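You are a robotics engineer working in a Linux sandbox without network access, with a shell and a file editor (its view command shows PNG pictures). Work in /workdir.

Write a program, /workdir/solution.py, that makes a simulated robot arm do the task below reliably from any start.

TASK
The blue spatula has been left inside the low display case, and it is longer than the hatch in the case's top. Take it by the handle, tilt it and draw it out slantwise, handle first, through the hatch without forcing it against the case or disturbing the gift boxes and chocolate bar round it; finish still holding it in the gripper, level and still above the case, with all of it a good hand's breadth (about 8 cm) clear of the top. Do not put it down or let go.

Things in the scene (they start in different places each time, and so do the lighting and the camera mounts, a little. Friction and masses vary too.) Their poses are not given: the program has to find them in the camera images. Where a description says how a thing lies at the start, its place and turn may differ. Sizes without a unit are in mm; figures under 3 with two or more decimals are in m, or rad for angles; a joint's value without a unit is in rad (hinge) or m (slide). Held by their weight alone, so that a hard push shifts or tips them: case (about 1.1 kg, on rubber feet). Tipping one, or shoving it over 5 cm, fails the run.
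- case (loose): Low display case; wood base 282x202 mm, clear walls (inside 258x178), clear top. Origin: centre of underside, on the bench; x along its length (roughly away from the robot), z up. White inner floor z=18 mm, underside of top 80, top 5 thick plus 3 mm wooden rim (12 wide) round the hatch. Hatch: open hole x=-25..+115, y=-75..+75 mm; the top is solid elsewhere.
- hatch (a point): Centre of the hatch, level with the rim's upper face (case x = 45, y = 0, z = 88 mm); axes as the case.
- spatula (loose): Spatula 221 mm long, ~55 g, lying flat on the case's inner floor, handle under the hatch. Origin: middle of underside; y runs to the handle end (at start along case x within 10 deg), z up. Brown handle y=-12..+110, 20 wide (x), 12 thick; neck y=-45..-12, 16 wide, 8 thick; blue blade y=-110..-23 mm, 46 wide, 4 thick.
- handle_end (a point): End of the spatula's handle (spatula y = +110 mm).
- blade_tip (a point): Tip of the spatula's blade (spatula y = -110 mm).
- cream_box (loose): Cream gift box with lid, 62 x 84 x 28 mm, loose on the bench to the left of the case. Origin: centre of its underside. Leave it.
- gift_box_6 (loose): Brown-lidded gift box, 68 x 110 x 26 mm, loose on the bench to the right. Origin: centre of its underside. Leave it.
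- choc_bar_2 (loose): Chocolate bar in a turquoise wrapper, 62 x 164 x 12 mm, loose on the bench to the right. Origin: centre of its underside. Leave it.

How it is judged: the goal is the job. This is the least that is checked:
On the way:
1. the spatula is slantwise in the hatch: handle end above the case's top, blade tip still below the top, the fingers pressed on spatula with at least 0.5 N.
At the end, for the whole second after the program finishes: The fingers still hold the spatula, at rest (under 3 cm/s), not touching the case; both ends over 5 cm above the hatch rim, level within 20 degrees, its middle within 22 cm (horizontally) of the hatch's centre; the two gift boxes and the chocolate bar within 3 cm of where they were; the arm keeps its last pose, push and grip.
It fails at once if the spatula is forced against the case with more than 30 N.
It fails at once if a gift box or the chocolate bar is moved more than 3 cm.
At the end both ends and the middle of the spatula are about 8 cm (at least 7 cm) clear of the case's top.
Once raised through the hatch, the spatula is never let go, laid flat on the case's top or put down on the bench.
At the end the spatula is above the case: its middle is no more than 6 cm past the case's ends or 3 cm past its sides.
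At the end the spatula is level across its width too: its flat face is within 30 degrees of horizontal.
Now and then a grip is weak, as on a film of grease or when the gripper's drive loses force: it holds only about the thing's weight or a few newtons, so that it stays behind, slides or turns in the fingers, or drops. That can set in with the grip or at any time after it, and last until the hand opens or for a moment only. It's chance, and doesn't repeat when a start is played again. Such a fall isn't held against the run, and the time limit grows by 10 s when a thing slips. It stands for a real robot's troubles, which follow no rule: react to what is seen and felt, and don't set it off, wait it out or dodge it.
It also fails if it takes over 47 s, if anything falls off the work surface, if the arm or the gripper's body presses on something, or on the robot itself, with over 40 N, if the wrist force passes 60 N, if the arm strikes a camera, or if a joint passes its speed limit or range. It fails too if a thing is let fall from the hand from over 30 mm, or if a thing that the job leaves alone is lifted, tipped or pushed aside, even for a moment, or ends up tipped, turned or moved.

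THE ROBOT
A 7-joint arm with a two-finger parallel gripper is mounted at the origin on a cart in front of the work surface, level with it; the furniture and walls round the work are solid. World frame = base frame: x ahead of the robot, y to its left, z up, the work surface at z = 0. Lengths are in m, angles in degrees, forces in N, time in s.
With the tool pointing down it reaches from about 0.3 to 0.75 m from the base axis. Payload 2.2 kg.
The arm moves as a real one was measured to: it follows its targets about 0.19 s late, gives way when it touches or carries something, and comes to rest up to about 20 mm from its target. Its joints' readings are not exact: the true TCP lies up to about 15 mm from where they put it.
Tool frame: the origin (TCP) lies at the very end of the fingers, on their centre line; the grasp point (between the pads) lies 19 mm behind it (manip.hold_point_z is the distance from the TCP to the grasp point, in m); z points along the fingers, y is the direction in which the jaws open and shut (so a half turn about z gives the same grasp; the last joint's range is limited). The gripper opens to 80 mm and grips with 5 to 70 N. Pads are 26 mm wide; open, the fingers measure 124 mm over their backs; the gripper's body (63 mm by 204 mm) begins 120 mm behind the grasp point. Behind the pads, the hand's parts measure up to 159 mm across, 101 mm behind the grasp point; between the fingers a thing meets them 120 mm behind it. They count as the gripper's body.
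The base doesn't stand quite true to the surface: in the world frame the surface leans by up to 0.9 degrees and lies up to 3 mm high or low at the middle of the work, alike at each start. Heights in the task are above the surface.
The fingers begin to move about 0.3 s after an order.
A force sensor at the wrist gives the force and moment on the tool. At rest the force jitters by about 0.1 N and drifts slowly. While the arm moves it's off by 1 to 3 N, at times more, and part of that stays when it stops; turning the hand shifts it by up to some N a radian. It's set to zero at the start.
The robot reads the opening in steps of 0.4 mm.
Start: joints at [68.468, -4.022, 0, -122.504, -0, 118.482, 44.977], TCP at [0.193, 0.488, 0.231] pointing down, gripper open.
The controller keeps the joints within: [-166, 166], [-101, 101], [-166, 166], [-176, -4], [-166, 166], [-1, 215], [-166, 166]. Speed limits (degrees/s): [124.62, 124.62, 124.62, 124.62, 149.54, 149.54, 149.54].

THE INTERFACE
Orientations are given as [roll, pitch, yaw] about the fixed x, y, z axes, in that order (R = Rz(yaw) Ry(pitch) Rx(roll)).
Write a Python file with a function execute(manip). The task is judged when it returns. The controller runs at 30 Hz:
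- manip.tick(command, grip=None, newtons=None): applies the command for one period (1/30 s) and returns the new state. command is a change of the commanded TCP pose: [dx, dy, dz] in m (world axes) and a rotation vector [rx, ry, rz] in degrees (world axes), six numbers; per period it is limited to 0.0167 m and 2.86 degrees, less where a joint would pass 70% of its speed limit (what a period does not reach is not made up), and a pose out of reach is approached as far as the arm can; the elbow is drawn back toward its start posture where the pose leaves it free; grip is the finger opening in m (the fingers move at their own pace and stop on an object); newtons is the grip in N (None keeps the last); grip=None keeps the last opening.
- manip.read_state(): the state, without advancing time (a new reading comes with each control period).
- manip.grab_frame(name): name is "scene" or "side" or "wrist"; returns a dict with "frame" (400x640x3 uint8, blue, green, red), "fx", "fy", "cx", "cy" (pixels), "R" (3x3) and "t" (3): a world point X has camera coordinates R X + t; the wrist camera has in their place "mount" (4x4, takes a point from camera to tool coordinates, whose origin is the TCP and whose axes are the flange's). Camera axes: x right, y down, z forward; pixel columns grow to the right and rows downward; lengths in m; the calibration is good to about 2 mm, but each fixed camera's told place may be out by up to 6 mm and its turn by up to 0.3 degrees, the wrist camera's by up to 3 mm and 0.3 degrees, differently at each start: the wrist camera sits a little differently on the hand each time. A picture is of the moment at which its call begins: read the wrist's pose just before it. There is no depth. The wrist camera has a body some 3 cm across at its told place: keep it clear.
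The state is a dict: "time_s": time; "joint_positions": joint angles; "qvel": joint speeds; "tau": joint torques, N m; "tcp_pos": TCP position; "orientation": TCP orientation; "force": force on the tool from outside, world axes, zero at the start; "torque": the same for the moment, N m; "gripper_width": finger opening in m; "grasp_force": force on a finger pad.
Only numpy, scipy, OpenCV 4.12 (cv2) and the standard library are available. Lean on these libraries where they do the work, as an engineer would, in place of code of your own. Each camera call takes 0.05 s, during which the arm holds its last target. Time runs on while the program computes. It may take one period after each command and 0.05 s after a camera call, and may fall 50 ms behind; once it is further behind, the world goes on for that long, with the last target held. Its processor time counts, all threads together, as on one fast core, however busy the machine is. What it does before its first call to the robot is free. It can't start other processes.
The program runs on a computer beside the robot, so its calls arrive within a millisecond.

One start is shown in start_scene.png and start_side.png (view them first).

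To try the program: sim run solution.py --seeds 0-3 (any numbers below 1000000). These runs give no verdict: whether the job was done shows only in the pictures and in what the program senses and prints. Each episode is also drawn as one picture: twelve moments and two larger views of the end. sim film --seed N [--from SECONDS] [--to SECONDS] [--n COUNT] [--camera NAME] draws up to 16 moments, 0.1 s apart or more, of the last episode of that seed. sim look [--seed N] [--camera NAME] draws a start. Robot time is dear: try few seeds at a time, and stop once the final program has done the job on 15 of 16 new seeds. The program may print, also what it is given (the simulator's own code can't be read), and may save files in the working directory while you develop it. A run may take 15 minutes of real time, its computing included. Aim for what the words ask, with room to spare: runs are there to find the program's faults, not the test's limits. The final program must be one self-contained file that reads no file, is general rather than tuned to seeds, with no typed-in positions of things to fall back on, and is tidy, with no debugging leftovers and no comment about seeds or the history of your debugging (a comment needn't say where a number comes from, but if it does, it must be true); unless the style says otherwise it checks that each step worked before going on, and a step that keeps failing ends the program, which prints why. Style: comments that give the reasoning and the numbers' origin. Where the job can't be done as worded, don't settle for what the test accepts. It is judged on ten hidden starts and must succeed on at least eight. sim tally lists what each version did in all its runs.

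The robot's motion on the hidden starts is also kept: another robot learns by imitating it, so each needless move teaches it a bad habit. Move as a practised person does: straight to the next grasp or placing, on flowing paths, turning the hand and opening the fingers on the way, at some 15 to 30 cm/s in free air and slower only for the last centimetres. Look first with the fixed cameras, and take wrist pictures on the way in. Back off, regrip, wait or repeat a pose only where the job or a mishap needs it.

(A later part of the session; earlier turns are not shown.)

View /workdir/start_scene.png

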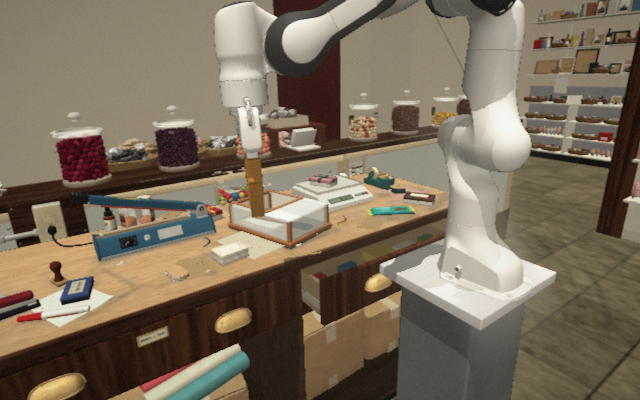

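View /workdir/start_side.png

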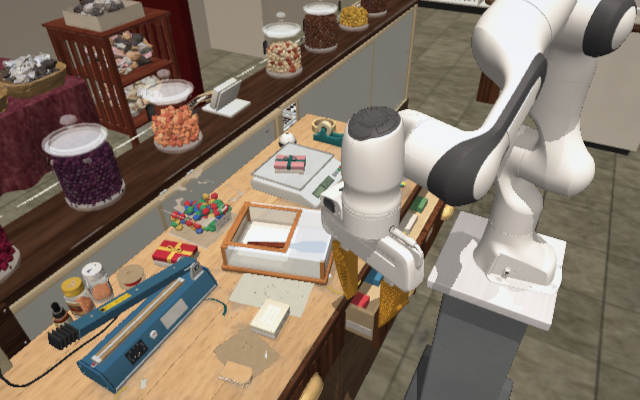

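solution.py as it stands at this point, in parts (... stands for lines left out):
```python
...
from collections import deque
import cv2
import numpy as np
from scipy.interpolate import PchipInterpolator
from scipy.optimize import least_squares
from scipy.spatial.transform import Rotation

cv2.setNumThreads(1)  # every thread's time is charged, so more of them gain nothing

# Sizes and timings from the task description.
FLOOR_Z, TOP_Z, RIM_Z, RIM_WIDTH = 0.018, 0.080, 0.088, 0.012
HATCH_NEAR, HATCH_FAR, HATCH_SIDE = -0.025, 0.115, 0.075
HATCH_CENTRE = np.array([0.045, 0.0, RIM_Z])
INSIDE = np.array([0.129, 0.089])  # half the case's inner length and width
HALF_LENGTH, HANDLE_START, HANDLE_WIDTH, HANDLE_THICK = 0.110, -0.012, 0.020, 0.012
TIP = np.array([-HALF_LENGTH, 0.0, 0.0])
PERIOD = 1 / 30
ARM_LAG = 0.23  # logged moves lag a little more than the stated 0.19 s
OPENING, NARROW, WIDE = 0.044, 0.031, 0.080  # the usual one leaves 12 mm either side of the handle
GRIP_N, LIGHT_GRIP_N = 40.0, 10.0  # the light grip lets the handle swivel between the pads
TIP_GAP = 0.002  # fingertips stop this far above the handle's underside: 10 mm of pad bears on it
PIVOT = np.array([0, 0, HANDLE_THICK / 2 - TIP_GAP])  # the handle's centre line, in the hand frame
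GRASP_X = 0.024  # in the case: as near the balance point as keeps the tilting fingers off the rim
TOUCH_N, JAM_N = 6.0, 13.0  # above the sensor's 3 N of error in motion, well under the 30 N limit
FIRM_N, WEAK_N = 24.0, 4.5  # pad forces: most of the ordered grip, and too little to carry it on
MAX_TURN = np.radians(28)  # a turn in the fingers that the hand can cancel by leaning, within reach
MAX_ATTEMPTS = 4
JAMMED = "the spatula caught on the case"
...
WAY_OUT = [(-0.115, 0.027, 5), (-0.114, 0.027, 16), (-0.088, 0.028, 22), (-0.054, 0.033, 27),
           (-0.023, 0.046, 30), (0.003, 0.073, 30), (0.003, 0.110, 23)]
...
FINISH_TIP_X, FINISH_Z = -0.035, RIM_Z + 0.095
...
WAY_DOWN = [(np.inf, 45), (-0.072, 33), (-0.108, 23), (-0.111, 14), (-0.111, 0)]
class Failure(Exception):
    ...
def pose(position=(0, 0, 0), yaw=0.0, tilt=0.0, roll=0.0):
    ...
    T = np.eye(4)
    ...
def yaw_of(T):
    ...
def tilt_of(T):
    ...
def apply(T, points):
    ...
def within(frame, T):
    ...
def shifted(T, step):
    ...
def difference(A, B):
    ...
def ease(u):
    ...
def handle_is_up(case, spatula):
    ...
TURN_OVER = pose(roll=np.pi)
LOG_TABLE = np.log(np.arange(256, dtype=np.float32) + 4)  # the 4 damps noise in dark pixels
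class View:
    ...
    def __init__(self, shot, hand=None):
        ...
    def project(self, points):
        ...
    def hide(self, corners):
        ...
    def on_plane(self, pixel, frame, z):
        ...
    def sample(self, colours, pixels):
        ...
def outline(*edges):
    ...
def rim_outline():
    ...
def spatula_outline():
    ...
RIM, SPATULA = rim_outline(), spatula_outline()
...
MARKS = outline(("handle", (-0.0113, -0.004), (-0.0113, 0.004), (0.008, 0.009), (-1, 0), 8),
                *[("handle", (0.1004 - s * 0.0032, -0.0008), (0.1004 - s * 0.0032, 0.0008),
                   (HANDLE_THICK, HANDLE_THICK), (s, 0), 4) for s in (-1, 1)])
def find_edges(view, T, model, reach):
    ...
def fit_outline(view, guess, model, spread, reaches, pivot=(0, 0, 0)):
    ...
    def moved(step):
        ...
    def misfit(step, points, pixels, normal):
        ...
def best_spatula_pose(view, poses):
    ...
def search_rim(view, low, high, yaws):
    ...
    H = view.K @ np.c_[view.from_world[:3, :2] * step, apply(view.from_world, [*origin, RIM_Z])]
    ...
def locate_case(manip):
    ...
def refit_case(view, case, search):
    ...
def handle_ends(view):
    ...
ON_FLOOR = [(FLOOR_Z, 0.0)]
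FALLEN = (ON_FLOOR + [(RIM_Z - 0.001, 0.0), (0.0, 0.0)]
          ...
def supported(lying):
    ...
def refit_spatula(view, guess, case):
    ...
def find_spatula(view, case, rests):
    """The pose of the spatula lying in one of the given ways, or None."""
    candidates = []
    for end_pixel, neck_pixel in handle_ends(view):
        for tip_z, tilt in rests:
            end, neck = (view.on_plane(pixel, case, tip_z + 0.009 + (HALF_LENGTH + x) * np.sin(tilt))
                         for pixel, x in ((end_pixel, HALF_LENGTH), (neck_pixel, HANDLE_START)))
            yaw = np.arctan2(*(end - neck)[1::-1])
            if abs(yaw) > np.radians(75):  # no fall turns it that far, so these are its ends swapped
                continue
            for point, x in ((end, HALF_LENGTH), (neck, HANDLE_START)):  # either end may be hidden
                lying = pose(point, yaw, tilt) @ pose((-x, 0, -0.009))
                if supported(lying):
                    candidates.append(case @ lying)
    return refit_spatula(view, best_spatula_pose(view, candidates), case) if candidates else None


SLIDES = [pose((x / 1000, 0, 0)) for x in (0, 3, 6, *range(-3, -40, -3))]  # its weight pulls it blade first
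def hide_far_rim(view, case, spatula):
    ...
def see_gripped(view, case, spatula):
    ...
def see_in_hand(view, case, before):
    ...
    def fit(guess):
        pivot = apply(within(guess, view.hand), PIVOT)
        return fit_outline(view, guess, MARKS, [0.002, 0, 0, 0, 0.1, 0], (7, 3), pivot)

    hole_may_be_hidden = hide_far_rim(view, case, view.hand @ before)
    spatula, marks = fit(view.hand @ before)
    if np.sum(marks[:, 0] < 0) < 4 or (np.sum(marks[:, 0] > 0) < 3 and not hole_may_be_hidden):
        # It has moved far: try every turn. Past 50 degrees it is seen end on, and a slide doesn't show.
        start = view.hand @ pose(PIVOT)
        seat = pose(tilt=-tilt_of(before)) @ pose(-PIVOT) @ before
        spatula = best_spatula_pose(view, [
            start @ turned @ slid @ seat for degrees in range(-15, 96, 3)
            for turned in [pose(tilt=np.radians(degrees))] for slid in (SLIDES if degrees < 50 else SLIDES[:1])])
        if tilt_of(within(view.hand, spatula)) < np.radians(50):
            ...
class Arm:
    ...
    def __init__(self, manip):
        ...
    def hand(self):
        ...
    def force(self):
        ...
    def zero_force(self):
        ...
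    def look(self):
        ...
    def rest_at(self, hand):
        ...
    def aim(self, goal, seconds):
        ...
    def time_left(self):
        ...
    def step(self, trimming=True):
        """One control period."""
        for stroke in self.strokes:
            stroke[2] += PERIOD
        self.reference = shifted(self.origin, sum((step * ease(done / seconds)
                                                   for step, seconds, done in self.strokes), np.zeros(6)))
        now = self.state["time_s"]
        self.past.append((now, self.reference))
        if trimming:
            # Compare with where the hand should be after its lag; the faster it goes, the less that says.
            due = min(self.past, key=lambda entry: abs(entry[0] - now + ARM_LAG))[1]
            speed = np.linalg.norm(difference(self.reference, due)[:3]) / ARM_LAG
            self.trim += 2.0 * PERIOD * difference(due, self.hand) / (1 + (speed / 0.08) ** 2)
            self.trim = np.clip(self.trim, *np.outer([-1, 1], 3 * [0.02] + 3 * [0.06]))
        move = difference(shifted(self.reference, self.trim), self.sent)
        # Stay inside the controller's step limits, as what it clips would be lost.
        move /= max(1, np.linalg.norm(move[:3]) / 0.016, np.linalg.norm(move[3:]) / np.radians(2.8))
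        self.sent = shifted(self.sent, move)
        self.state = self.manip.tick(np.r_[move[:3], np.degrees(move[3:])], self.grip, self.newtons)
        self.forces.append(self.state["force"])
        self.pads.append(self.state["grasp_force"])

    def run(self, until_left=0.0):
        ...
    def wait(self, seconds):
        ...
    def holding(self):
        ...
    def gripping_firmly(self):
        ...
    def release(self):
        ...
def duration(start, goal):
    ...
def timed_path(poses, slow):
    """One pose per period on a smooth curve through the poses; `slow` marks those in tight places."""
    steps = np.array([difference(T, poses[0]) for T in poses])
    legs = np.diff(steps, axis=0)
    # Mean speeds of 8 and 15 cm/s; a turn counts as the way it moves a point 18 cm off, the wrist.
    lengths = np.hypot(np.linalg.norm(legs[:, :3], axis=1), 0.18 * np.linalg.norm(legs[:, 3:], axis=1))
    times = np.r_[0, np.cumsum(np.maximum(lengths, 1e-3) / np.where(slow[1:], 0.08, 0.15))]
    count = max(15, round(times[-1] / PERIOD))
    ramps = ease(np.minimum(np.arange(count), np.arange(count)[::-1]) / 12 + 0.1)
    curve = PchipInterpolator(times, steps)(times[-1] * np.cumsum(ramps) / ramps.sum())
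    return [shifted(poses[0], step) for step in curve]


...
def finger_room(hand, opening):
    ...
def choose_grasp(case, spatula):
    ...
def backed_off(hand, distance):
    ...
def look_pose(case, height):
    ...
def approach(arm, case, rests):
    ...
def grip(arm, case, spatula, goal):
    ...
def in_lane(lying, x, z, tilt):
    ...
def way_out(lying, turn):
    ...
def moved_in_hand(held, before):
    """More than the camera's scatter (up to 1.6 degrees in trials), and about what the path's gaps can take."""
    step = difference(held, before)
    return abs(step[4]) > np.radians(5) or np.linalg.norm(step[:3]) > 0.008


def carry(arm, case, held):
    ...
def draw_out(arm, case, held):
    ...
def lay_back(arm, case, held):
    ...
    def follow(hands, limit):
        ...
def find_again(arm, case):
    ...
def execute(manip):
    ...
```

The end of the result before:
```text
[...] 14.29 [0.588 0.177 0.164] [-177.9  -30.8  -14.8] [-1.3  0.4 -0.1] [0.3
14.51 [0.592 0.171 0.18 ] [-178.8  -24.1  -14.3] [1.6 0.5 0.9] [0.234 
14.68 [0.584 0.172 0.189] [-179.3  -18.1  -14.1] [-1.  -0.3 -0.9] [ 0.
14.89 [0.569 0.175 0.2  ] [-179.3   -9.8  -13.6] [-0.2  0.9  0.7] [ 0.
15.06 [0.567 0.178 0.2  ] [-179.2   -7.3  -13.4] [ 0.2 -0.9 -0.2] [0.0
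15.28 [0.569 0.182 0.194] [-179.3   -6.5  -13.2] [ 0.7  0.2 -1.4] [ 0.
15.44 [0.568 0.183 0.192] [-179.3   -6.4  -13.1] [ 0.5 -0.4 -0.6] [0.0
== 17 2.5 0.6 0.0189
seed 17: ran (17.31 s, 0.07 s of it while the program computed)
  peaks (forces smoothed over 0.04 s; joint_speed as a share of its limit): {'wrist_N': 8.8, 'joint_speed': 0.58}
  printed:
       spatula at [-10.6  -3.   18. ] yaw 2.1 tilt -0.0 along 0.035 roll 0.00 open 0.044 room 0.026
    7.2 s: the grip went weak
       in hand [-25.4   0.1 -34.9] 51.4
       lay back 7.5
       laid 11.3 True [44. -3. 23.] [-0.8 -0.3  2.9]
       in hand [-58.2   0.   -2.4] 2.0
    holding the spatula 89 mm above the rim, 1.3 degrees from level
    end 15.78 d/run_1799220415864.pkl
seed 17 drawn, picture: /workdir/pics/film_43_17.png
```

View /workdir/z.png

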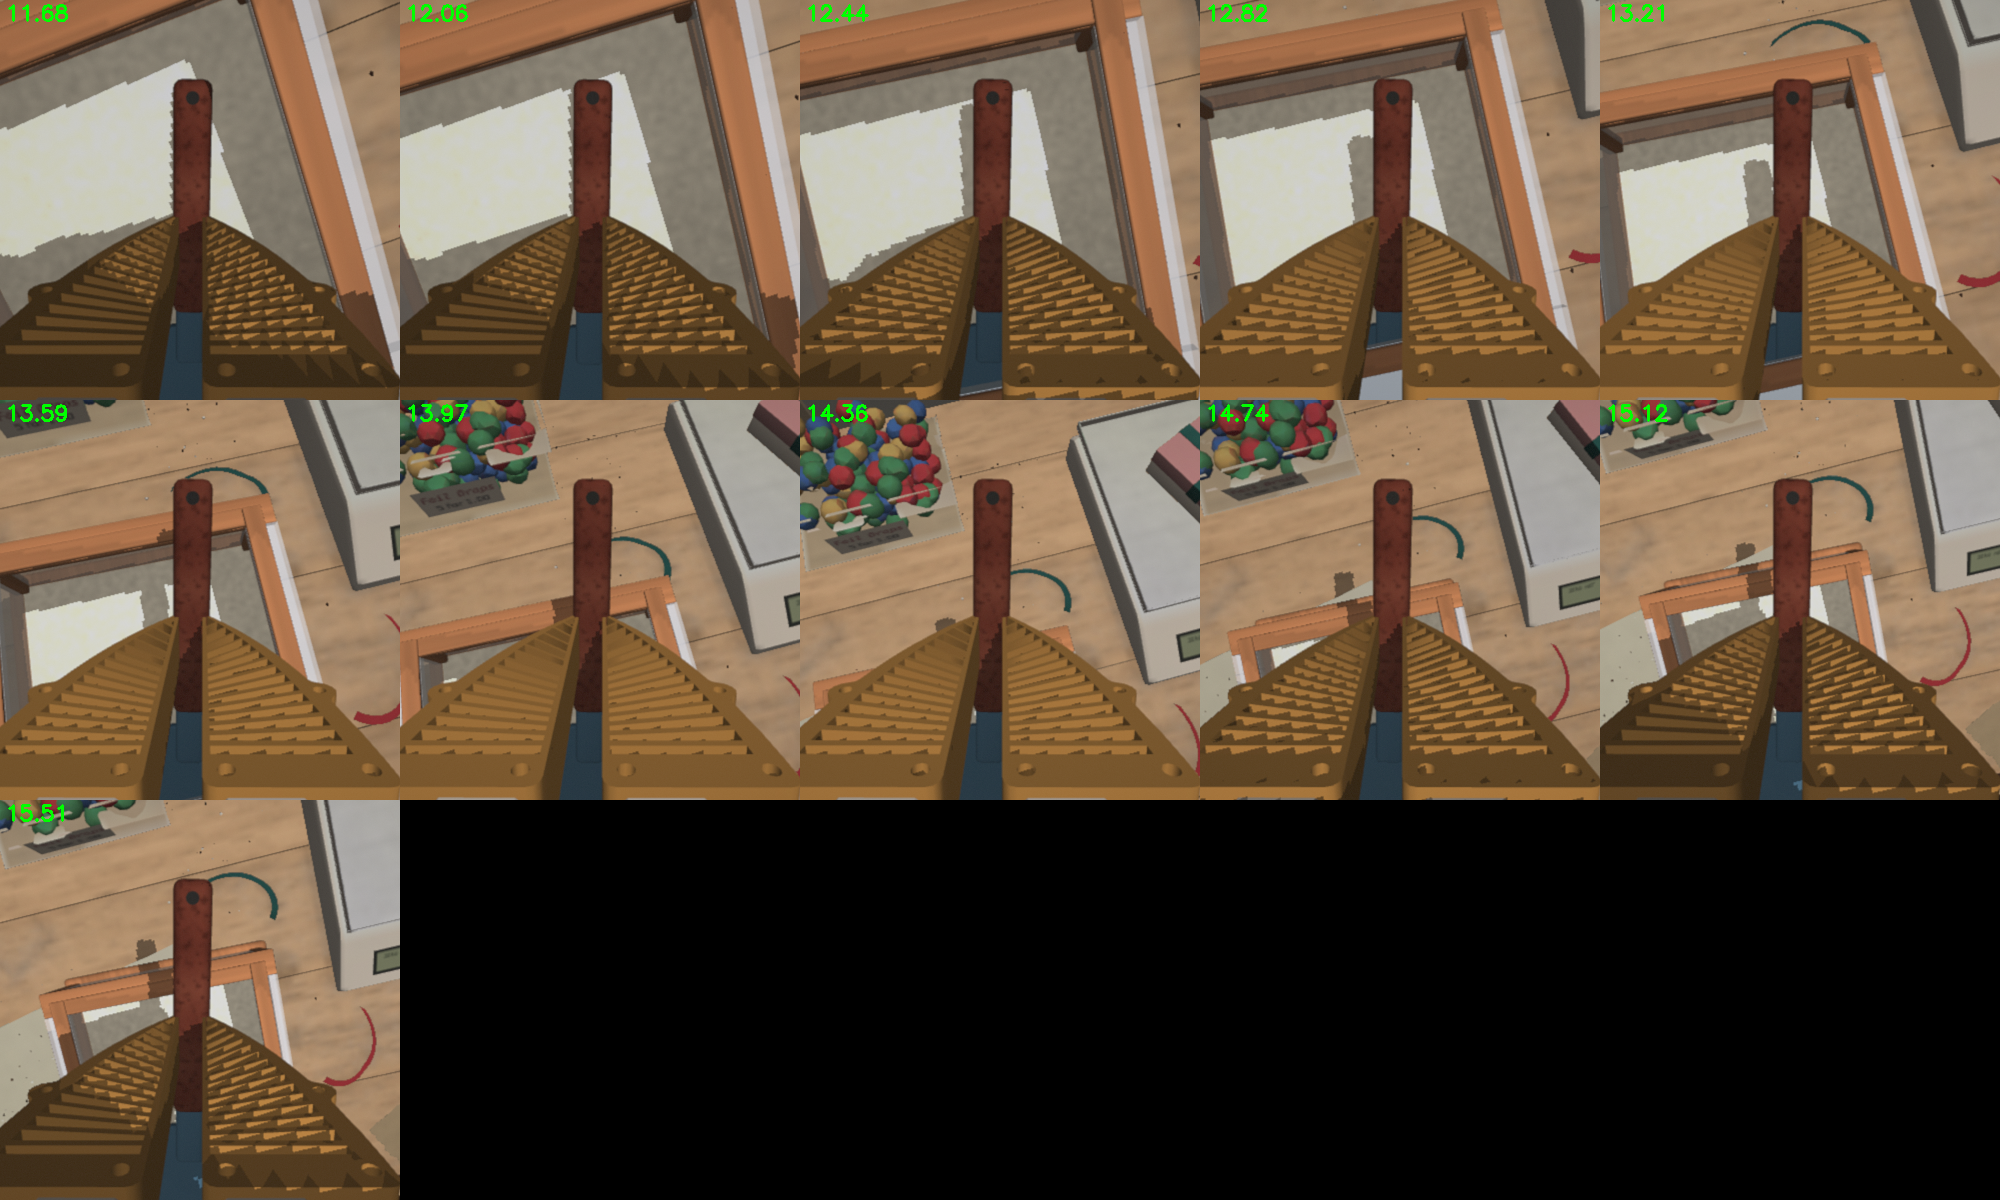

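```bash
cd /workdir; python3 - <<'E'
s=open('solution.py').read()
def rep(a,b,n=1):
    global s
    assert s.count(a)==n,a
    s=s.replace(a,b)
i=s.index("    # Mean speeds of 8 and 15");j=s.index("    count = max(15")
s=s[:i]+'''    # 8 cm/s among the rims and 17 cm/s in the open. Turning much faster than 36 degrees/s
    # this far out takes a joint to the controller's speed cap.
    moving = np.linalg.norm(legs[:, :3], axis=1) / np.where(slow[1:], 0.08, 0.17)
    turning = np.linalg.norm(legs[:, 3:], axis=1) / np.radians(np.where(slow[1:], 26, 36))
    times = np.r_[0, np.cumsum(np.maximum(np.hypot(moving, turning), 0.01))]
'''+s[j:]
rep("3 * [0.06]","3 * [0.10]")
rep('''    """More than the camera's scatter (up to 1.6 degrees in trials), and about what the path's gaps can take."""''',
    '''    """Well over the camera's scatter of about a degree, and about what the path's gaps can take."""''')
rep('''        spatula = best_spatula_pose(view, [
            start @ turned @ slid @ seat for degrees in range(-15, 96, 3)
            for turned in [pose(tilt=np.radians(degrees))] for slid in (SLIDES if degrees < 50 else SLIDES[:1])])
''','''        candidates = []
        for degrees in range(-15, 96, 3):
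            turned = start @ pose(tilt=np.radians(degrees))
            candidates += [turned @ slid @ seat for slid in (SLIDES if degrees < 50 else SLIDES[:1])]
        spatula = best_spatula_pose(view, candidates)
''')
rep("# Sizes and timings from the task description.","# Sizes and the control period, from the task description.")
open('solution.py','w').write(s)
E
awk 'length>115{print FILENAME": "FNR}' solution.py; sed -n 305,512p solution.py; sim run solution.py --seeds 100-105
```

```text
def refit_case(view, case, search):
    """The case's pose from a wrist picture, or None. `search` allows for a guess 30 mm out."""
    if search:
        centre = apply(case, HATCH_CENTRE)[:2]
        case, _ = search_rim(view, centre - 0.03, centre + 0.03, yaw_of(case) + np.radians([-3, 0, 3]))
    case, agreeing = fit_outline(view, case, RIM, [0.01, 0.01, 0.01, 0.01, 0.01, 0.05],
                                 (8, 3) if search else (5,))
    return case if len(agreeing) >= 50 else None  # of 110 samples; the fingers hide up to 35


def handle_ends(view):
    """Pairs of end pixels of the long patches of handle colour.

    A sheen pales the handle toward the rim's colour, so more than one threshold is tried.
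    """
    smooth = cv2.blur(view.maps["handle"], (5, 5))
    for threshold in (0.05, 0.09, 0.16):  # the handle measured 0.11 to 0.46, the rim and floor up to 0.03
        mask = (smooth > threshold).astype(np.uint8)
        mask = cv2.morphologyEx(mask, cv2.MORPH_CLOSE, np.ones((9, 9), np.uint8))  # fills the hanging hole
        mask = cv2.morphologyEx(mask, cv2.MORPH_OPEN, np.ones((9, 9), np.uint8))
        patches = cv2.findContours(mask, cv2.RETR_EXTERNAL, cv2.CHAIN_APPROX_NONE)[0]
        for patch in sorted(patches, key=cv2.contourArea)[-2:]:
            way, centre = cv2.fitLine(patch, cv2.DIST_L2, 0, 0.01, 0.01).reshape(2, 2)
            along = (patch[:, 0] - centre) @ way
            if np.ptp(along) > 50:
                ends = centre + along.min() * way, centre + along.max() * way
                yield ends
                yield ends[::-1]


# Ways the spatula can lie, as (blade tip z, tilt). After a fall it may also lie on the top or the
# bench, lean on the rim with its blade on the floor, or lean on the case from outside.
ON_FLOOR = [(FLOOR_Z, 0.0)]
FALLEN = (ON_FLOOR + [(RIM_Z - 0.001, 0.0), (0.0, 0.0)]
          + [(FLOOR_Z, tilt) for tilt in np.radians(np.arange(15, 42, 1.5))]
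          + [(2 * HALF_LENGTH * np.sin(tilt), -tilt) for tilt in np.radians(np.arange(22, 50, 3))])


def supported(lying):
    """Whether there is something at that height under the lower end: floor, top or bench."""
    low = min(apply(lying, [TIP, -TIP]), key=lambda end: end[2])
    over_case = np.all(abs(low[:2]) < INSIDE + RIM_WIDTH)
    return low[2] > TOP_Z or over_case == (low[2] > FLOOR_Z / 2)


def refit_spatula(view, guess, case):
    """Refine a resting spatula's pose, or None. Lying flat, its height is known from its support."""
    slides = [guess @ pose((x, 0, 0)) for x in np.arange(-0.015, 0.016, 0.0015)]
    guess = best_spatula_pose(view, slides)  # a patch of colour gives the line better than the ends
    loose = 1.0 if abs(tilt_of(within(case, guess))) > np.radians(5) else 0.01
    spatula, agreeing = fit_outline(view, guess, SPATULA,
                                    [0.005, 0.005, 0.003 * loose, 0.001, 0.01 * loose, 0.05], (5, 3))
    return spatula if len(agreeing) >= 26 else None  # the handle has 48 samples


def find_spatula(view, case, rests):
    """The pose of the spatula lying in one of the given ways, or None."""
    candidates = []
    for end_pixel, neck_pixel in handle_ends(view):
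        for tip_z, tilt in rests:
            end, neck = (view.on_plane(pixel, case, tip_z + 0.009 + (HALF_LENGTH + x) * np.sin(tilt))
                         for pixel, x in ((end_pixel, HALF_LENGTH), (neck_pixel, HANDLE_START)))
            yaw = np.arctan2(*(end - neck)[1::-1])
            if abs(yaw) > np.radians(75):  # no fall turns it that far, so these are its ends swapped
                continue
            for point, x in ((end, HALF_LENGTH), (neck, HANDLE_START)):  # either end may be hidden
                lying = pose(point, yaw, tilt) @ pose((-x, 0, -0.009))
                if supported(lying):
                    candidates.append(case @ lying)
    return refit_spatula(view, best_spatula_pose(view, candidates), case) if candidates else None


SLIDES = [pose((x / 1000, 0, 0)) for x in (0, 3, 6, *range(-3, -40, -3))]  # its weight pulls it blade first


def hide_far_rim(view, case, spatula):
    """Seen from low in the hatch, the far rim may cut off the handle's end. Says whether it might."""
    below = not handle_is_up(case, spatula)
    if below:
        view.hide(apply(case, [(x, y, z) for x in (HATCH_FAR - 0.002, INSIDE[0] + RIM_WIDTH)
                               for y in (-HATCH_SIDE, HATCH_SIDE) for z in (TOP_Z, RIM_Z)]))
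    return below


def see_gripped(view, case, spatula):
    """The pose in the hand of a spatula just gripped. Not yet lifted, it keeps its known tilt."""
    held = within(view.hand, spatula)
    spatula = view.hand @ pose((held[0, 3], 0, held[2, 3]), tilt=tilt_of(held))  # the pads centre it
    hide_far_rim(view, case, spatula)
    spatula, _ = fit_outline(view, spatula, SPATULA, [0.005, 0.003, 0, 0, 0, 0.02], (8,))
    spatula, _ = fit_outline(view, spatula, MARKS, [0.002, 0, 0.002, 0, 0, 0], (6,))
    return within(view.hand, spatula)


def see_in_hand(view, case, before):
    """The spatula's pose in the hand, given that it can only turn about the grip and slide lengthwise."""
    def fit(guess):
        pivot = apply(within(guess, view.hand), PIVOT)
        return fit_outline(view, guess, MARKS, [0.002, 0, 0, 0, 0.1, 0], (7, 3), pivot)

    hole_may_be_hidden = hide_far_rim(view, case, view.hand @ before)
    spatula, marks = fit(view.hand @ before)
    if np.sum(marks[:, 0] < 0) < 4 or (np.sum(marks[:, 0] > 0) < 3 and not hole_may_be_hidden):
        # It has moved far: try every turn. Past 50 degrees it is seen end on, and a slide doesn't show.
        start = view.hand @ pose(PIVOT)
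        seat = pose(tilt=-tilt_of(before)) @ pose(-PIVOT) @ before
        candidates = []
        for degrees in range(-15, 96, 3):
            turned = start @ pose(tilt=np.radians(degrees))
            candidates += [turned @ slid @ seat for slid in (SLIDES if degrees < 50 else SLIDES[:1])]
        spatula = best_spatula_pose(view, candidates)
        if tilt_of(within(view.hand, spatula)) < np.radians(50):
            spatula, _ = fit(spatula)
    return within(view.hand, spatula)


# ---------------------------------------------------------------- motion

class Arm:
    """Leads the hand along a reference pose, and trims away the error with which it follows."""

    def __init__(self, manip):
        self.manip = manip
        self.state = manip.read_state()
        self.sent = self.hand
        self.trim = np.zeros(6)
        self.grip, self.newtons = OPENING, GRIP_N
        self.past = deque([(self.state["time_s"], self.hand)], maxlen=12)
        self.forces = deque([self.state["force"]], maxlen=3)
        self.pads = deque([self.state["grasp_force"]], maxlen=4)
        self.force_zero = np.zeros(3)
        self.rest_at(self.hand)

    @property
    def hand(self):
        roll, pitch, yaw = np.radians(self.state["orientation"])
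        return pose(self.state["tcp_pos"], yaw, -pitch, roll) @ TURN_OVER

    @property
    def force(self):
        return np.mean(self.forces, axis=0) - self.force_zero

    def zero_force(self):
        self.force_zero = np.mean(self.forces, axis=0)

    def look(self):
        self.state = self.manip.read_state()
        return View(self.manip.grab_frame("wrist"), self.hand)

    def rest_at(self, hand):
        self.reference, self.origin, self.strokes = hand, hand, []

    def aim(self, goal, seconds):
        """Add a stroke that ends at the goal. Strokes overlap, so the path flows through corrections."""
        step = difference(goal, self.origin) - sum(stroke[0] for stroke in self.strokes)
        self.strokes.append([step, seconds, 0.0])

    @property
    def time_left(self):
        return max([seconds - done for _, seconds, done in self.strokes] + [0.0])

    def step(self, trimming=True):
        """One control period."""
        for stroke in self.strokes:
            stroke[2] += PERIOD
        self.reference = shifted(self.origin, sum((step * ease(done / seconds)
                                                   for step, seconds, done in self.strokes), np.zeros(6)))
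        now = self.state["time_s"]
        self.past.append((now, self.reference))
        if trimming:
            # Compare with where the hand should be after its lag; the faster it goes, the less that says.
            due = min(self.past, key=lambda entry: abs(entry[0] - now + ARM_LAG))[1]
            speed = np.linalg.norm(difference(self.reference, due)[:3]) / ARM_LAG
            self.trim += 2.0 * PERIOD * difference(due, self.hand) / (1 + (speed / 0.08) ** 2)
            self.trim = np.clip(self.trim, *np.outer([-1, 1], 3 * [0.02] + 3 * [0.10]))
        move = difference(shifted(self.reference, self.trim), self.sent)
        # Stay inside the controller's step limits, as what it clips would be lost.
        move /= max(1, np.linalg.norm(move[:3]) / 0.016, np.linalg.norm(move[3:]) / np.radians(2.8))
        self.sent = shifted(self.sent, move)
        self.state = self.manip.tick(np.r_[move[:3], np.degrees(move[3:])], self.grip, self.newtons)
        self.forces.append(self.state["force"])
        self.pads.append(self.state["grasp_force"])

    def run(self, until_left=0.0):
        while self.time_left > until_left + 1e-6:
            self.step()

    def wait(self, seconds):
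        for _ in range(round(seconds / PERIOD)):
            self.step()

    def holding(self):
        """The soft pads close to 14..19 mm on the handle; a weak drive may not close them without it."""
        return 0.4 * HANDLE_WIDTH < self.state["gripper_width"] < 1.3 * HANDLE_WIDTH and max(self.pads) > 0.1

    def gripping_firmly(self):
        return self.state["grasp_force"] > FIRM_N

    def release(self):
        self.rest_at(self.hand)
        self.grip, self.newtons = OPENING, GRIP_N
        for _ in range(round(1.0 / PERIOD)):
            self.step()
            if self.state["gripper_width"] > OPENING - 0.004:
                break


def duration(start, goal):
seed 100: ran (9.58 s)
  peaks (forces smoothed over 0.04 s; joint_speed as a share of its limit): {'wrist_N': 3.16, 'joint_speed': 0.58}
  printed:
    holding the spatula 92 mm above the rim, 0.1 degrees from level
seed 101: ran (10.27 s)
  peaks (forces smoothed over 0.04 s; joint_speed as a share of its limit): {'wrist_N': 2.71, 'joint_speed': 0.56}
  printed:
    7.3 s: the spatula moved in the fingers
    holding the spatula 91 mm above the rim, 0.0 degrees from level
seed 102: ran (9.72 s)
  peaks (forces smoothed over 0.04 s; joint_speed as a share of its limit): {'wrist_N': 3.34, 'joint_speed': 0.47}
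  printed:
    holding the spatula 92 mm above the rim, 0.3 degrees from level
seed 103: ran (9.38 s)
  peaks (forces smoothed over 0.04 s; joint_speed as a share of its limit): {'wrist_N': 3.37, 'joint_speed': 0.53}
  printed:
    holding the spatula 92 mm above the rim, 0.1 degrees from level
seed 104: ran (9.42 s)
  peaks (forces smoothed over 0.04 s; joint_speed as a share of its limit): {'wrist_N': 1.63, 'joint_speed': 0.47}
  printed:
    holding the spatula 92 mm above the rim, 0.2 degrees from level
seed 105: ran (9.52 s)
  peaks (forces smoothed over 0.04 s; joint_speed as a share of its limit): {'wrist_N': 2.45, 'joint_speed': 0.48}
  printed:
    holding the spatula 92 mm above the rim, 0.0 degrees from level
seed 100 drawn, picture: /workdir/pics/film_49_100.png
seed 101 drawn, picture: /workdir/pics/film_49_101.png
seed 102 drawn, picture: /workdir/pics/film_49_102.png
seed 103 drawn, picture: /workdir/pics/film_49_103.png
seed 104 drawn, picture: /workdir/pics/film_49_104.png
seed 105 drawn, picture: /workdir/pics/film_49_105.png
6 run
```

```bash
cd /workdir; sim film --seed 101 --from 6.4 --to 8.8 --n 8 --camera wrist
```

View /workdir/pics/film_49_101.png

```text
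picture: /workdir/pics/part_0_101.png
```

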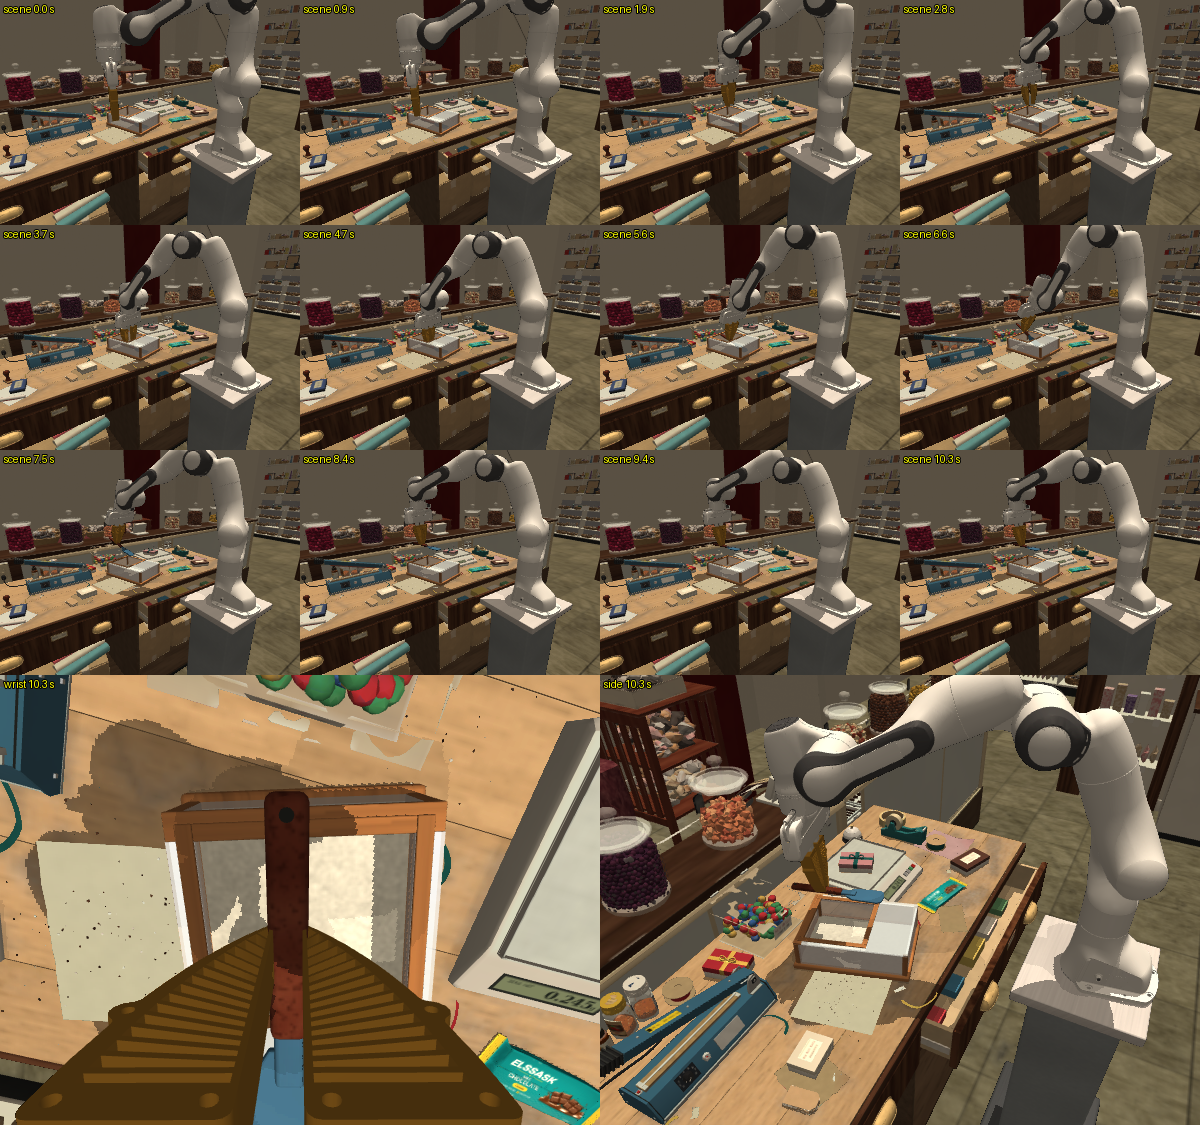

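View /workdir/pics/part_0_101.png

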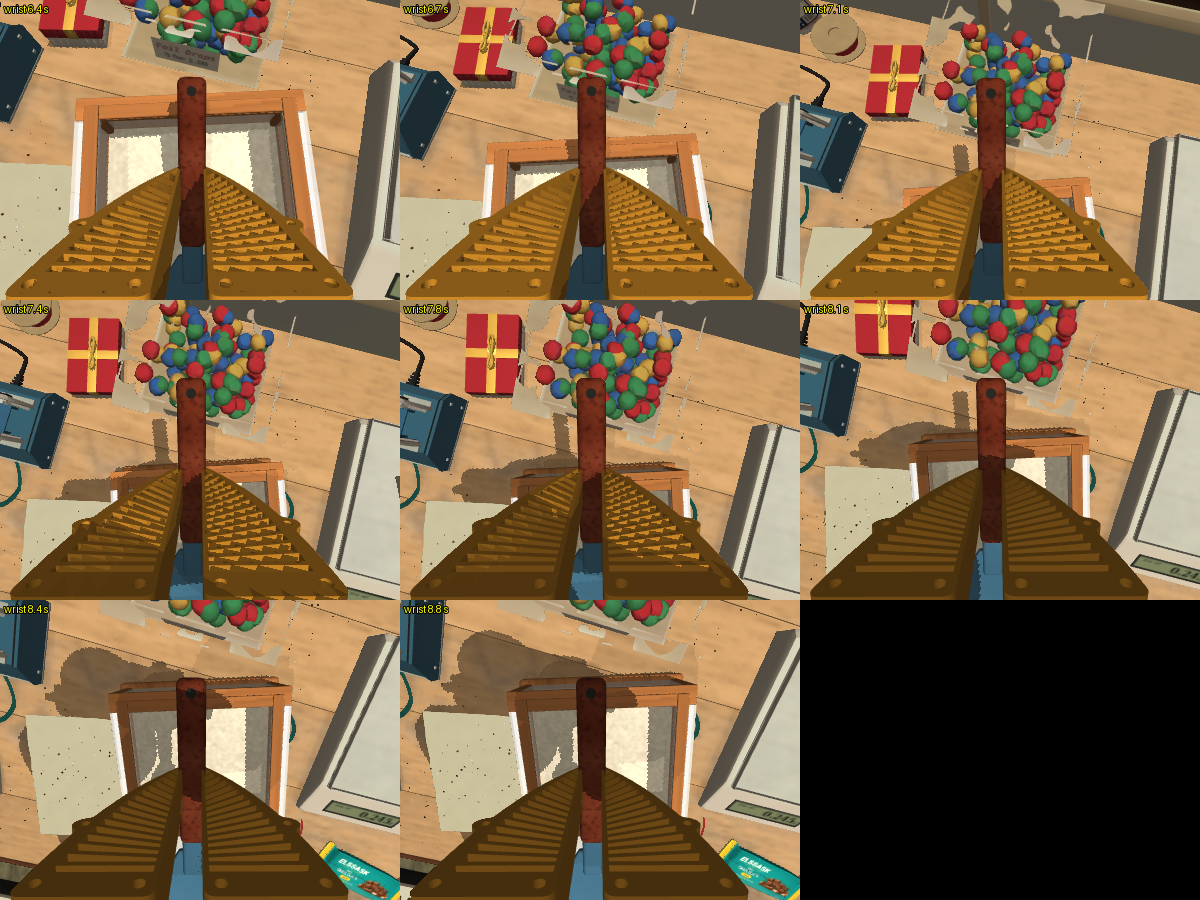

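```bash
cd /workdir; sim run solution.py --seeds 106-110 | grep -v drawn; sim run solution.py --seeds 111-115 | grep -v drawn; python3 -c "
import cv2,glob,numpy as np
ims=[]
for s in range(100,116):
    im=cv2.imread(sorted(glob.glob('pics/film_*_%d.png'%s))[-1])[675:,600:][100:400,80:480].copy()
    cv2.putText(im,str(s),(5,20),0,.7,(0,255,0),2); ims.append(im)
cv2.imwrite('z.png',np.vstack([np.hstack(ims[i:i+4]) for i in range(0,16,4)]))"
```

View /workdir/z.png

```text
seed 106: ran (9.45 s)
  peaks (forces smoothed over 0.04 s; joint_speed as a share of its limit): {'wrist_N': 2.7, 'joint_speed': 0.46}
  printed:
    holding the spatula 92 mm above the rim, 0.2 degrees from level
seed 107: ran (9.58 s)
  peaks (forces smoothed over 0.04 s; joint_speed as a share of its limit): {'wrist_N': 3.03, 'joint_speed': 0.47}
  printed:
    holding the spatula 92 mm above the rim, 0.1 degrees from level
seed 108: ran (9.72 s)
  peaks (forces smoothed over 0.04 s; joint_speed as a share of its limit): {'wrist_N': 3.5, 'joint_speed': 0.49}
  printed:
    holding the spatula 92 mm above the rim, 0.0 degrees from level
seed 109: ran (9.52 s)
  peaks (forces smoothed over 0.04 s; joint_speed as a share of its limit): {'wrist_N': 1.32, 'joint_speed': 0.45}
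  printed:
    holding the spatula 92 mm above the rim, 0.2 degrees from level
seed 110: ran (9.55 s)
  peaks (forces smoothed over 0.04 s; joint_speed as a share of its limit): {'wrist_N': 2.97, 'joint_speed': 0.48}
  printed:
    holding the spatula 92 mm above the rim, 0.2 degrees from level
5 run
seed 111: ran (9.68 s)
  peaks (forces smoothed over 0.04 s; joint_speed as a share of its limit): {'wrist_N': 3.27, 'joint_speed': 0.52}
  printed:
    holding the spatula 92 mm above the rim, 0.0 degrees from level
seed 112: ran (9.45 s)
  peaks (forces smoothed over 0.04 s; joint_speed as a share of its limit): {'wrist_N': 3.16, 'joint_speed': 0.55}
  printed:
    holding the spatula 93 mm above the rim, 0.0 degrees from level
seed 113: ran (9.62 s)
  peaks (forces smoothed over 0.04 s; joint_speed as a share of its limit): {'wrist_N': 3.27, 'joint_speed': 0.51}
  printed:
    holding the spatula 92 mm above the rim, 0.0 degrees from level
seed 114: ran (10.05 s)
  peaks (forces smoothed over 0.04 s; joint_speed as a share of its limit): {'wrist_N': 3.5, 'joint_speed': 0.5}
  printed:
    5.8 s: the spatula moved in the fingers
    holding the spatula 93 mm above the rim, 0.3 degrees from level
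seed 115: ran (9.62 s)
  peaks (forces smoothed over 0.04 s; joint_speed as a share of its limit): {'wrist_N': 3.91, 'joint_speed': 0.49}
  printed:
    holding the spatula 92 mm above the rim, 0.0 degrees from level
5 run
```

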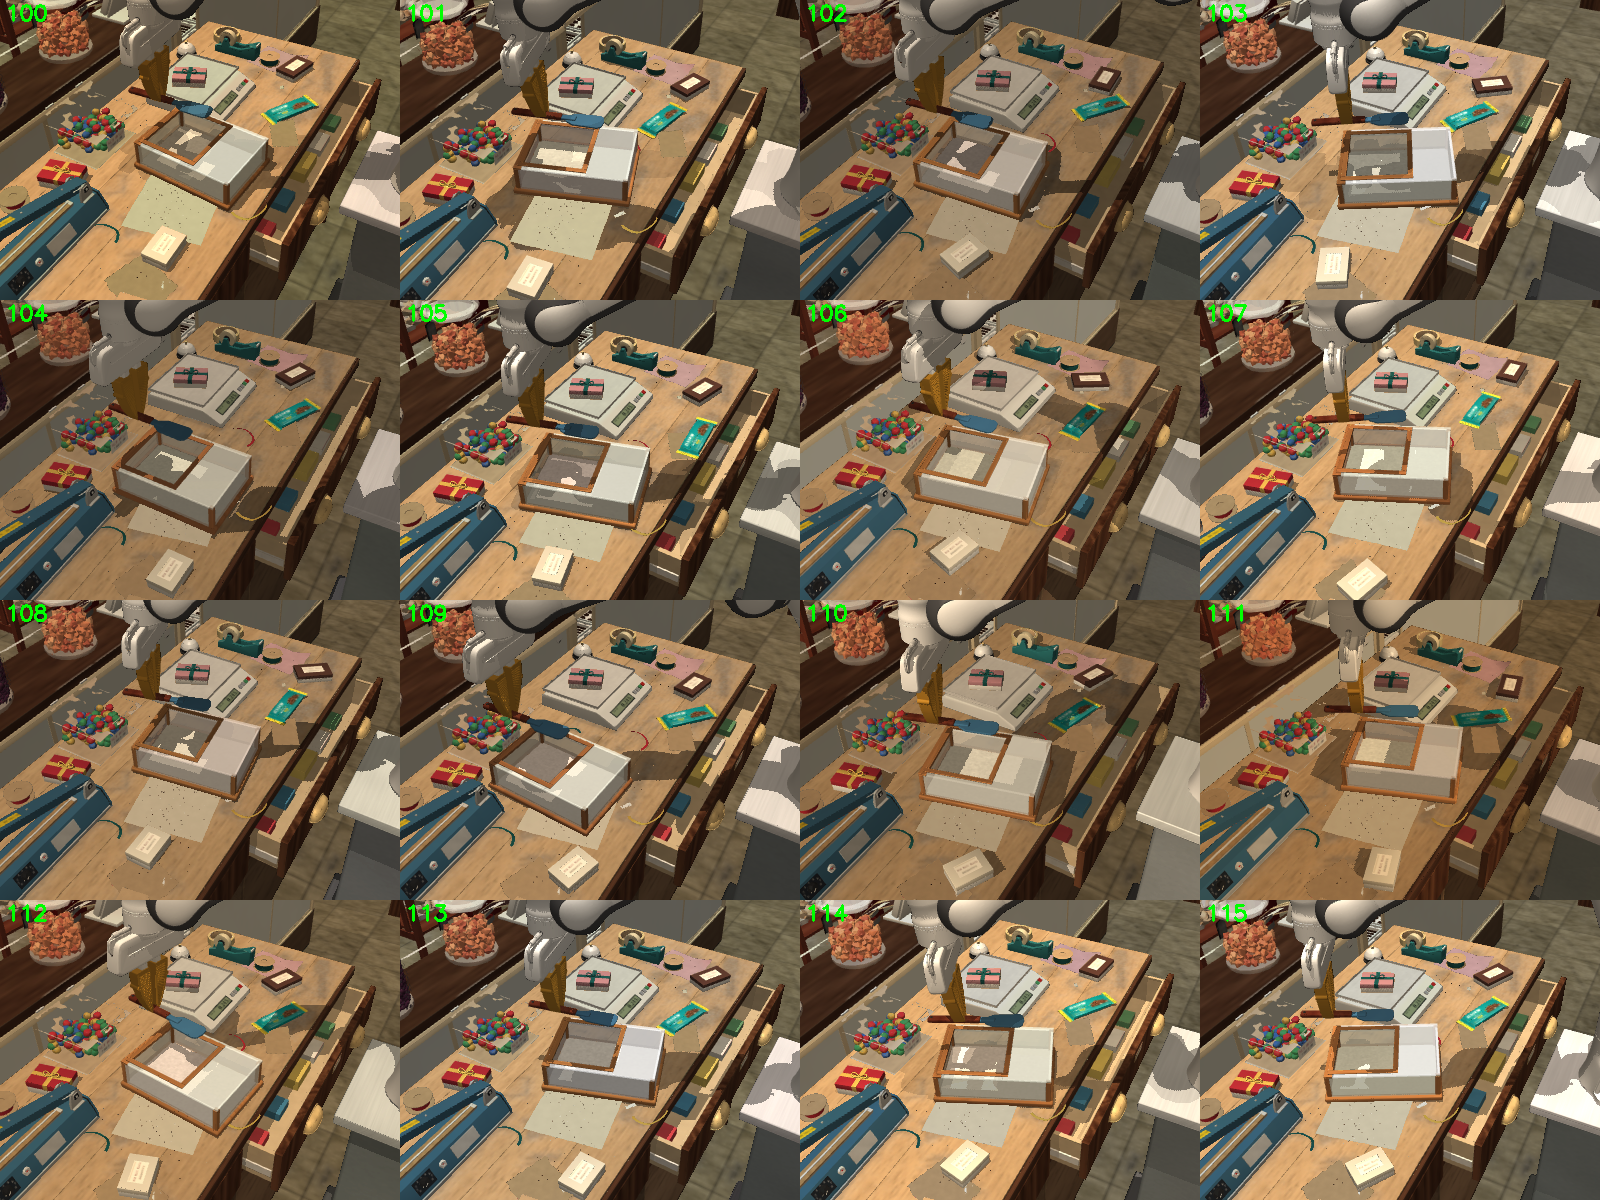

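```bash
cd /workdir; python3 - <<'E'
from solution import *
import pickle,glob
H=lambda s:pose(s['tcp_pos'],np.radians(s['orientation'][2]),-np.radians(s['orientation'][1]),np.radians(s['orientation'][0]))@TURN_OVER
v=[]
for f in sorted(glob.glob('d/run*')):
    log,fr,end=pickle.load(open(f,'rb')); a,b=log[-1][0],end['s']
    if a['tcp_pos'][2]<.17 or a['grasp_force']<1: continue
    P=[(-.145,0,0),(-.035,0,0),(.075,0,0)]
    v.append(np.linalg.norm(apply(H(a),P)-apply(H(b),P),axis=1)/(b['time_s']-a['time_s'])*100)
print(len(v),np.round(np.max(v,0),2),np.round(np.median(v,0),2))
E
sim film --seed 114 --from 4.9 --to 6.5 --n 6 --camera wrist; sim tally | tail -4
```

```text
25 [1.23 1.19 1.15] [0.62 0.54 0.45]
picture: /workdir/pics/part_1_114.png
version 23, dev_20.py: 1 runs, on seeds 20; peak wrist force 2 N, highest fall 12 mm, largest shift of a thing to be left alone 0 mm
version 24, dev_21.py: 1 runs, on seeds 21; peak wrist force 3 N, highest fall 15 mm, largest shift of a thing to be left alone 0 mm
version 25, dev_17.py: 1 runs, on seeds 17; peak wrist force 9 N, highest fall 0 mm, largest shift of a thing to be left alone 0 mm
version 26, solution.py as it stands: 16 runs, on seeds 100-115; peak wrist force 4 N, highest fall 0 mm, largest shift of a thing to be left alone 0 mm
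```

View /workdir/pics/part_1_114.png

```bash
cd /workdir; sim tally | cut -c1-170; mkdir -p scratch; mv t?.py p2.py probe.py lib1.py vis.py dev.py harness.py ev.py trk.py show.py clear.py fault*.sh z.png w.png d scratch/; rm -rf __pycache__; ls
```

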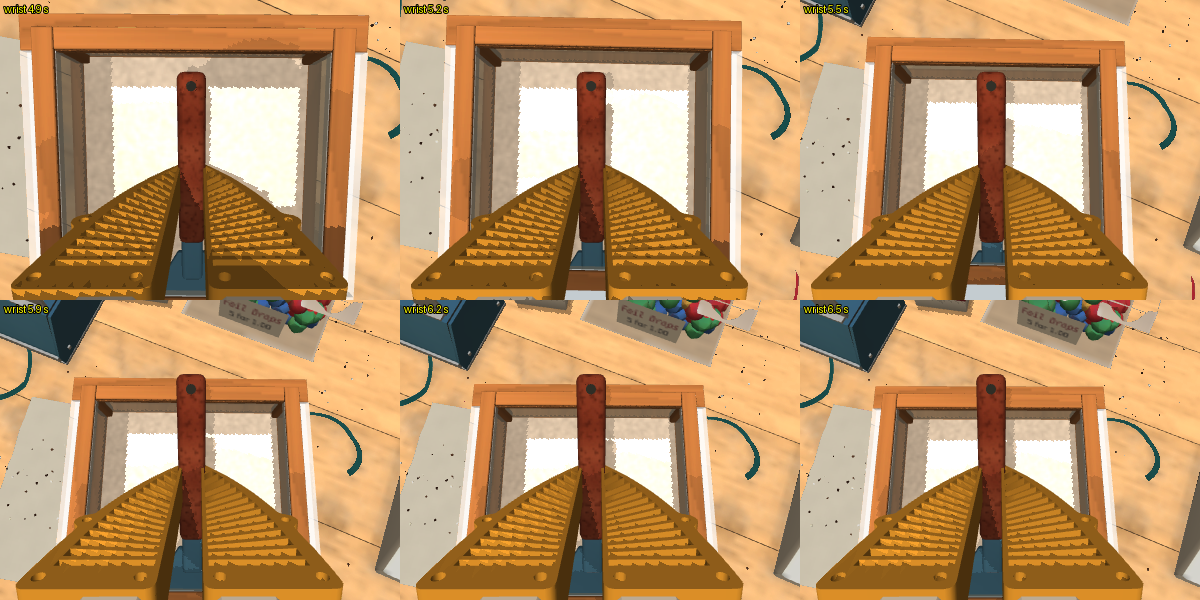

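```text
versions 1-14: 32 runs
version 15, dev_14.py: 1 runs, on seeds 14; peak wrist force 3 N, highest fall 0 mm, largest shift of a thing to be left alone 0 mm
version 16, dev_15.py: 1 runs, on seeds 15; peak wrist force 2 N, highest fall 6 mm, largest shift of a thing to be left alone 0 mm
version 17, dev_16.py: 1 runs, on seeds 16; peak wrist force 4 N, highest fall 1 mm, largest shift of a thing to be left alone 0 mm
version 18, dev_16.py: 1 runs, on seeds 16; peak wrist force 17 N, highest fall 0 mm, largest shift of a thing to be left alone 0 mm
version 19, dev_16.py: 1 runs, on seeds 16; peak wrist force 2 N, highest fall 16 mm, largest shift of a thing to be left alone 0 mm
version 20, dev_17.py: 1 runs, on seeds 17; peak wrist force 7 N, highest fall 0 mm, largest shift of a thing to be left alone 0 mm
version 21, dev_18.py: 1 runs, on seeds 18; peak wrist force 3 N, highest fall 23 mm, largest shift of a thing to be left alone 0 mm
version 22, dev_19.py: 1 runs, on seeds 19; peak wrist force 2 N, highest fall 0 mm, largest shift of a thing to be left alone 0 mm
version 23, dev_20.py: 1 runs, on seeds 20; peak wrist force 2 N, highest fall 12 mm, largest shift of a thing to be left alone 0 mm
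version 24, dev_21.py: 1 runs, on seeds 21; peak wrist force 3 N, highest fall 15 mm, largest shift of a thing to be left alone 0 mm
version 25, dev_17.py: 1 runs, on seeds 17; peak wrist force 9 N, highest fall 0 mm, largest shift of a thing to be left alone 0 mm
version 26, solution.py as it stands: 16 runs, on seeds 100-115; peak wrist force 4 N, highest fall 0 mm, largest shift of a thing to be left alone 0 mm
pics
scratch
solution.py
start_scene.png
start_side.png
```

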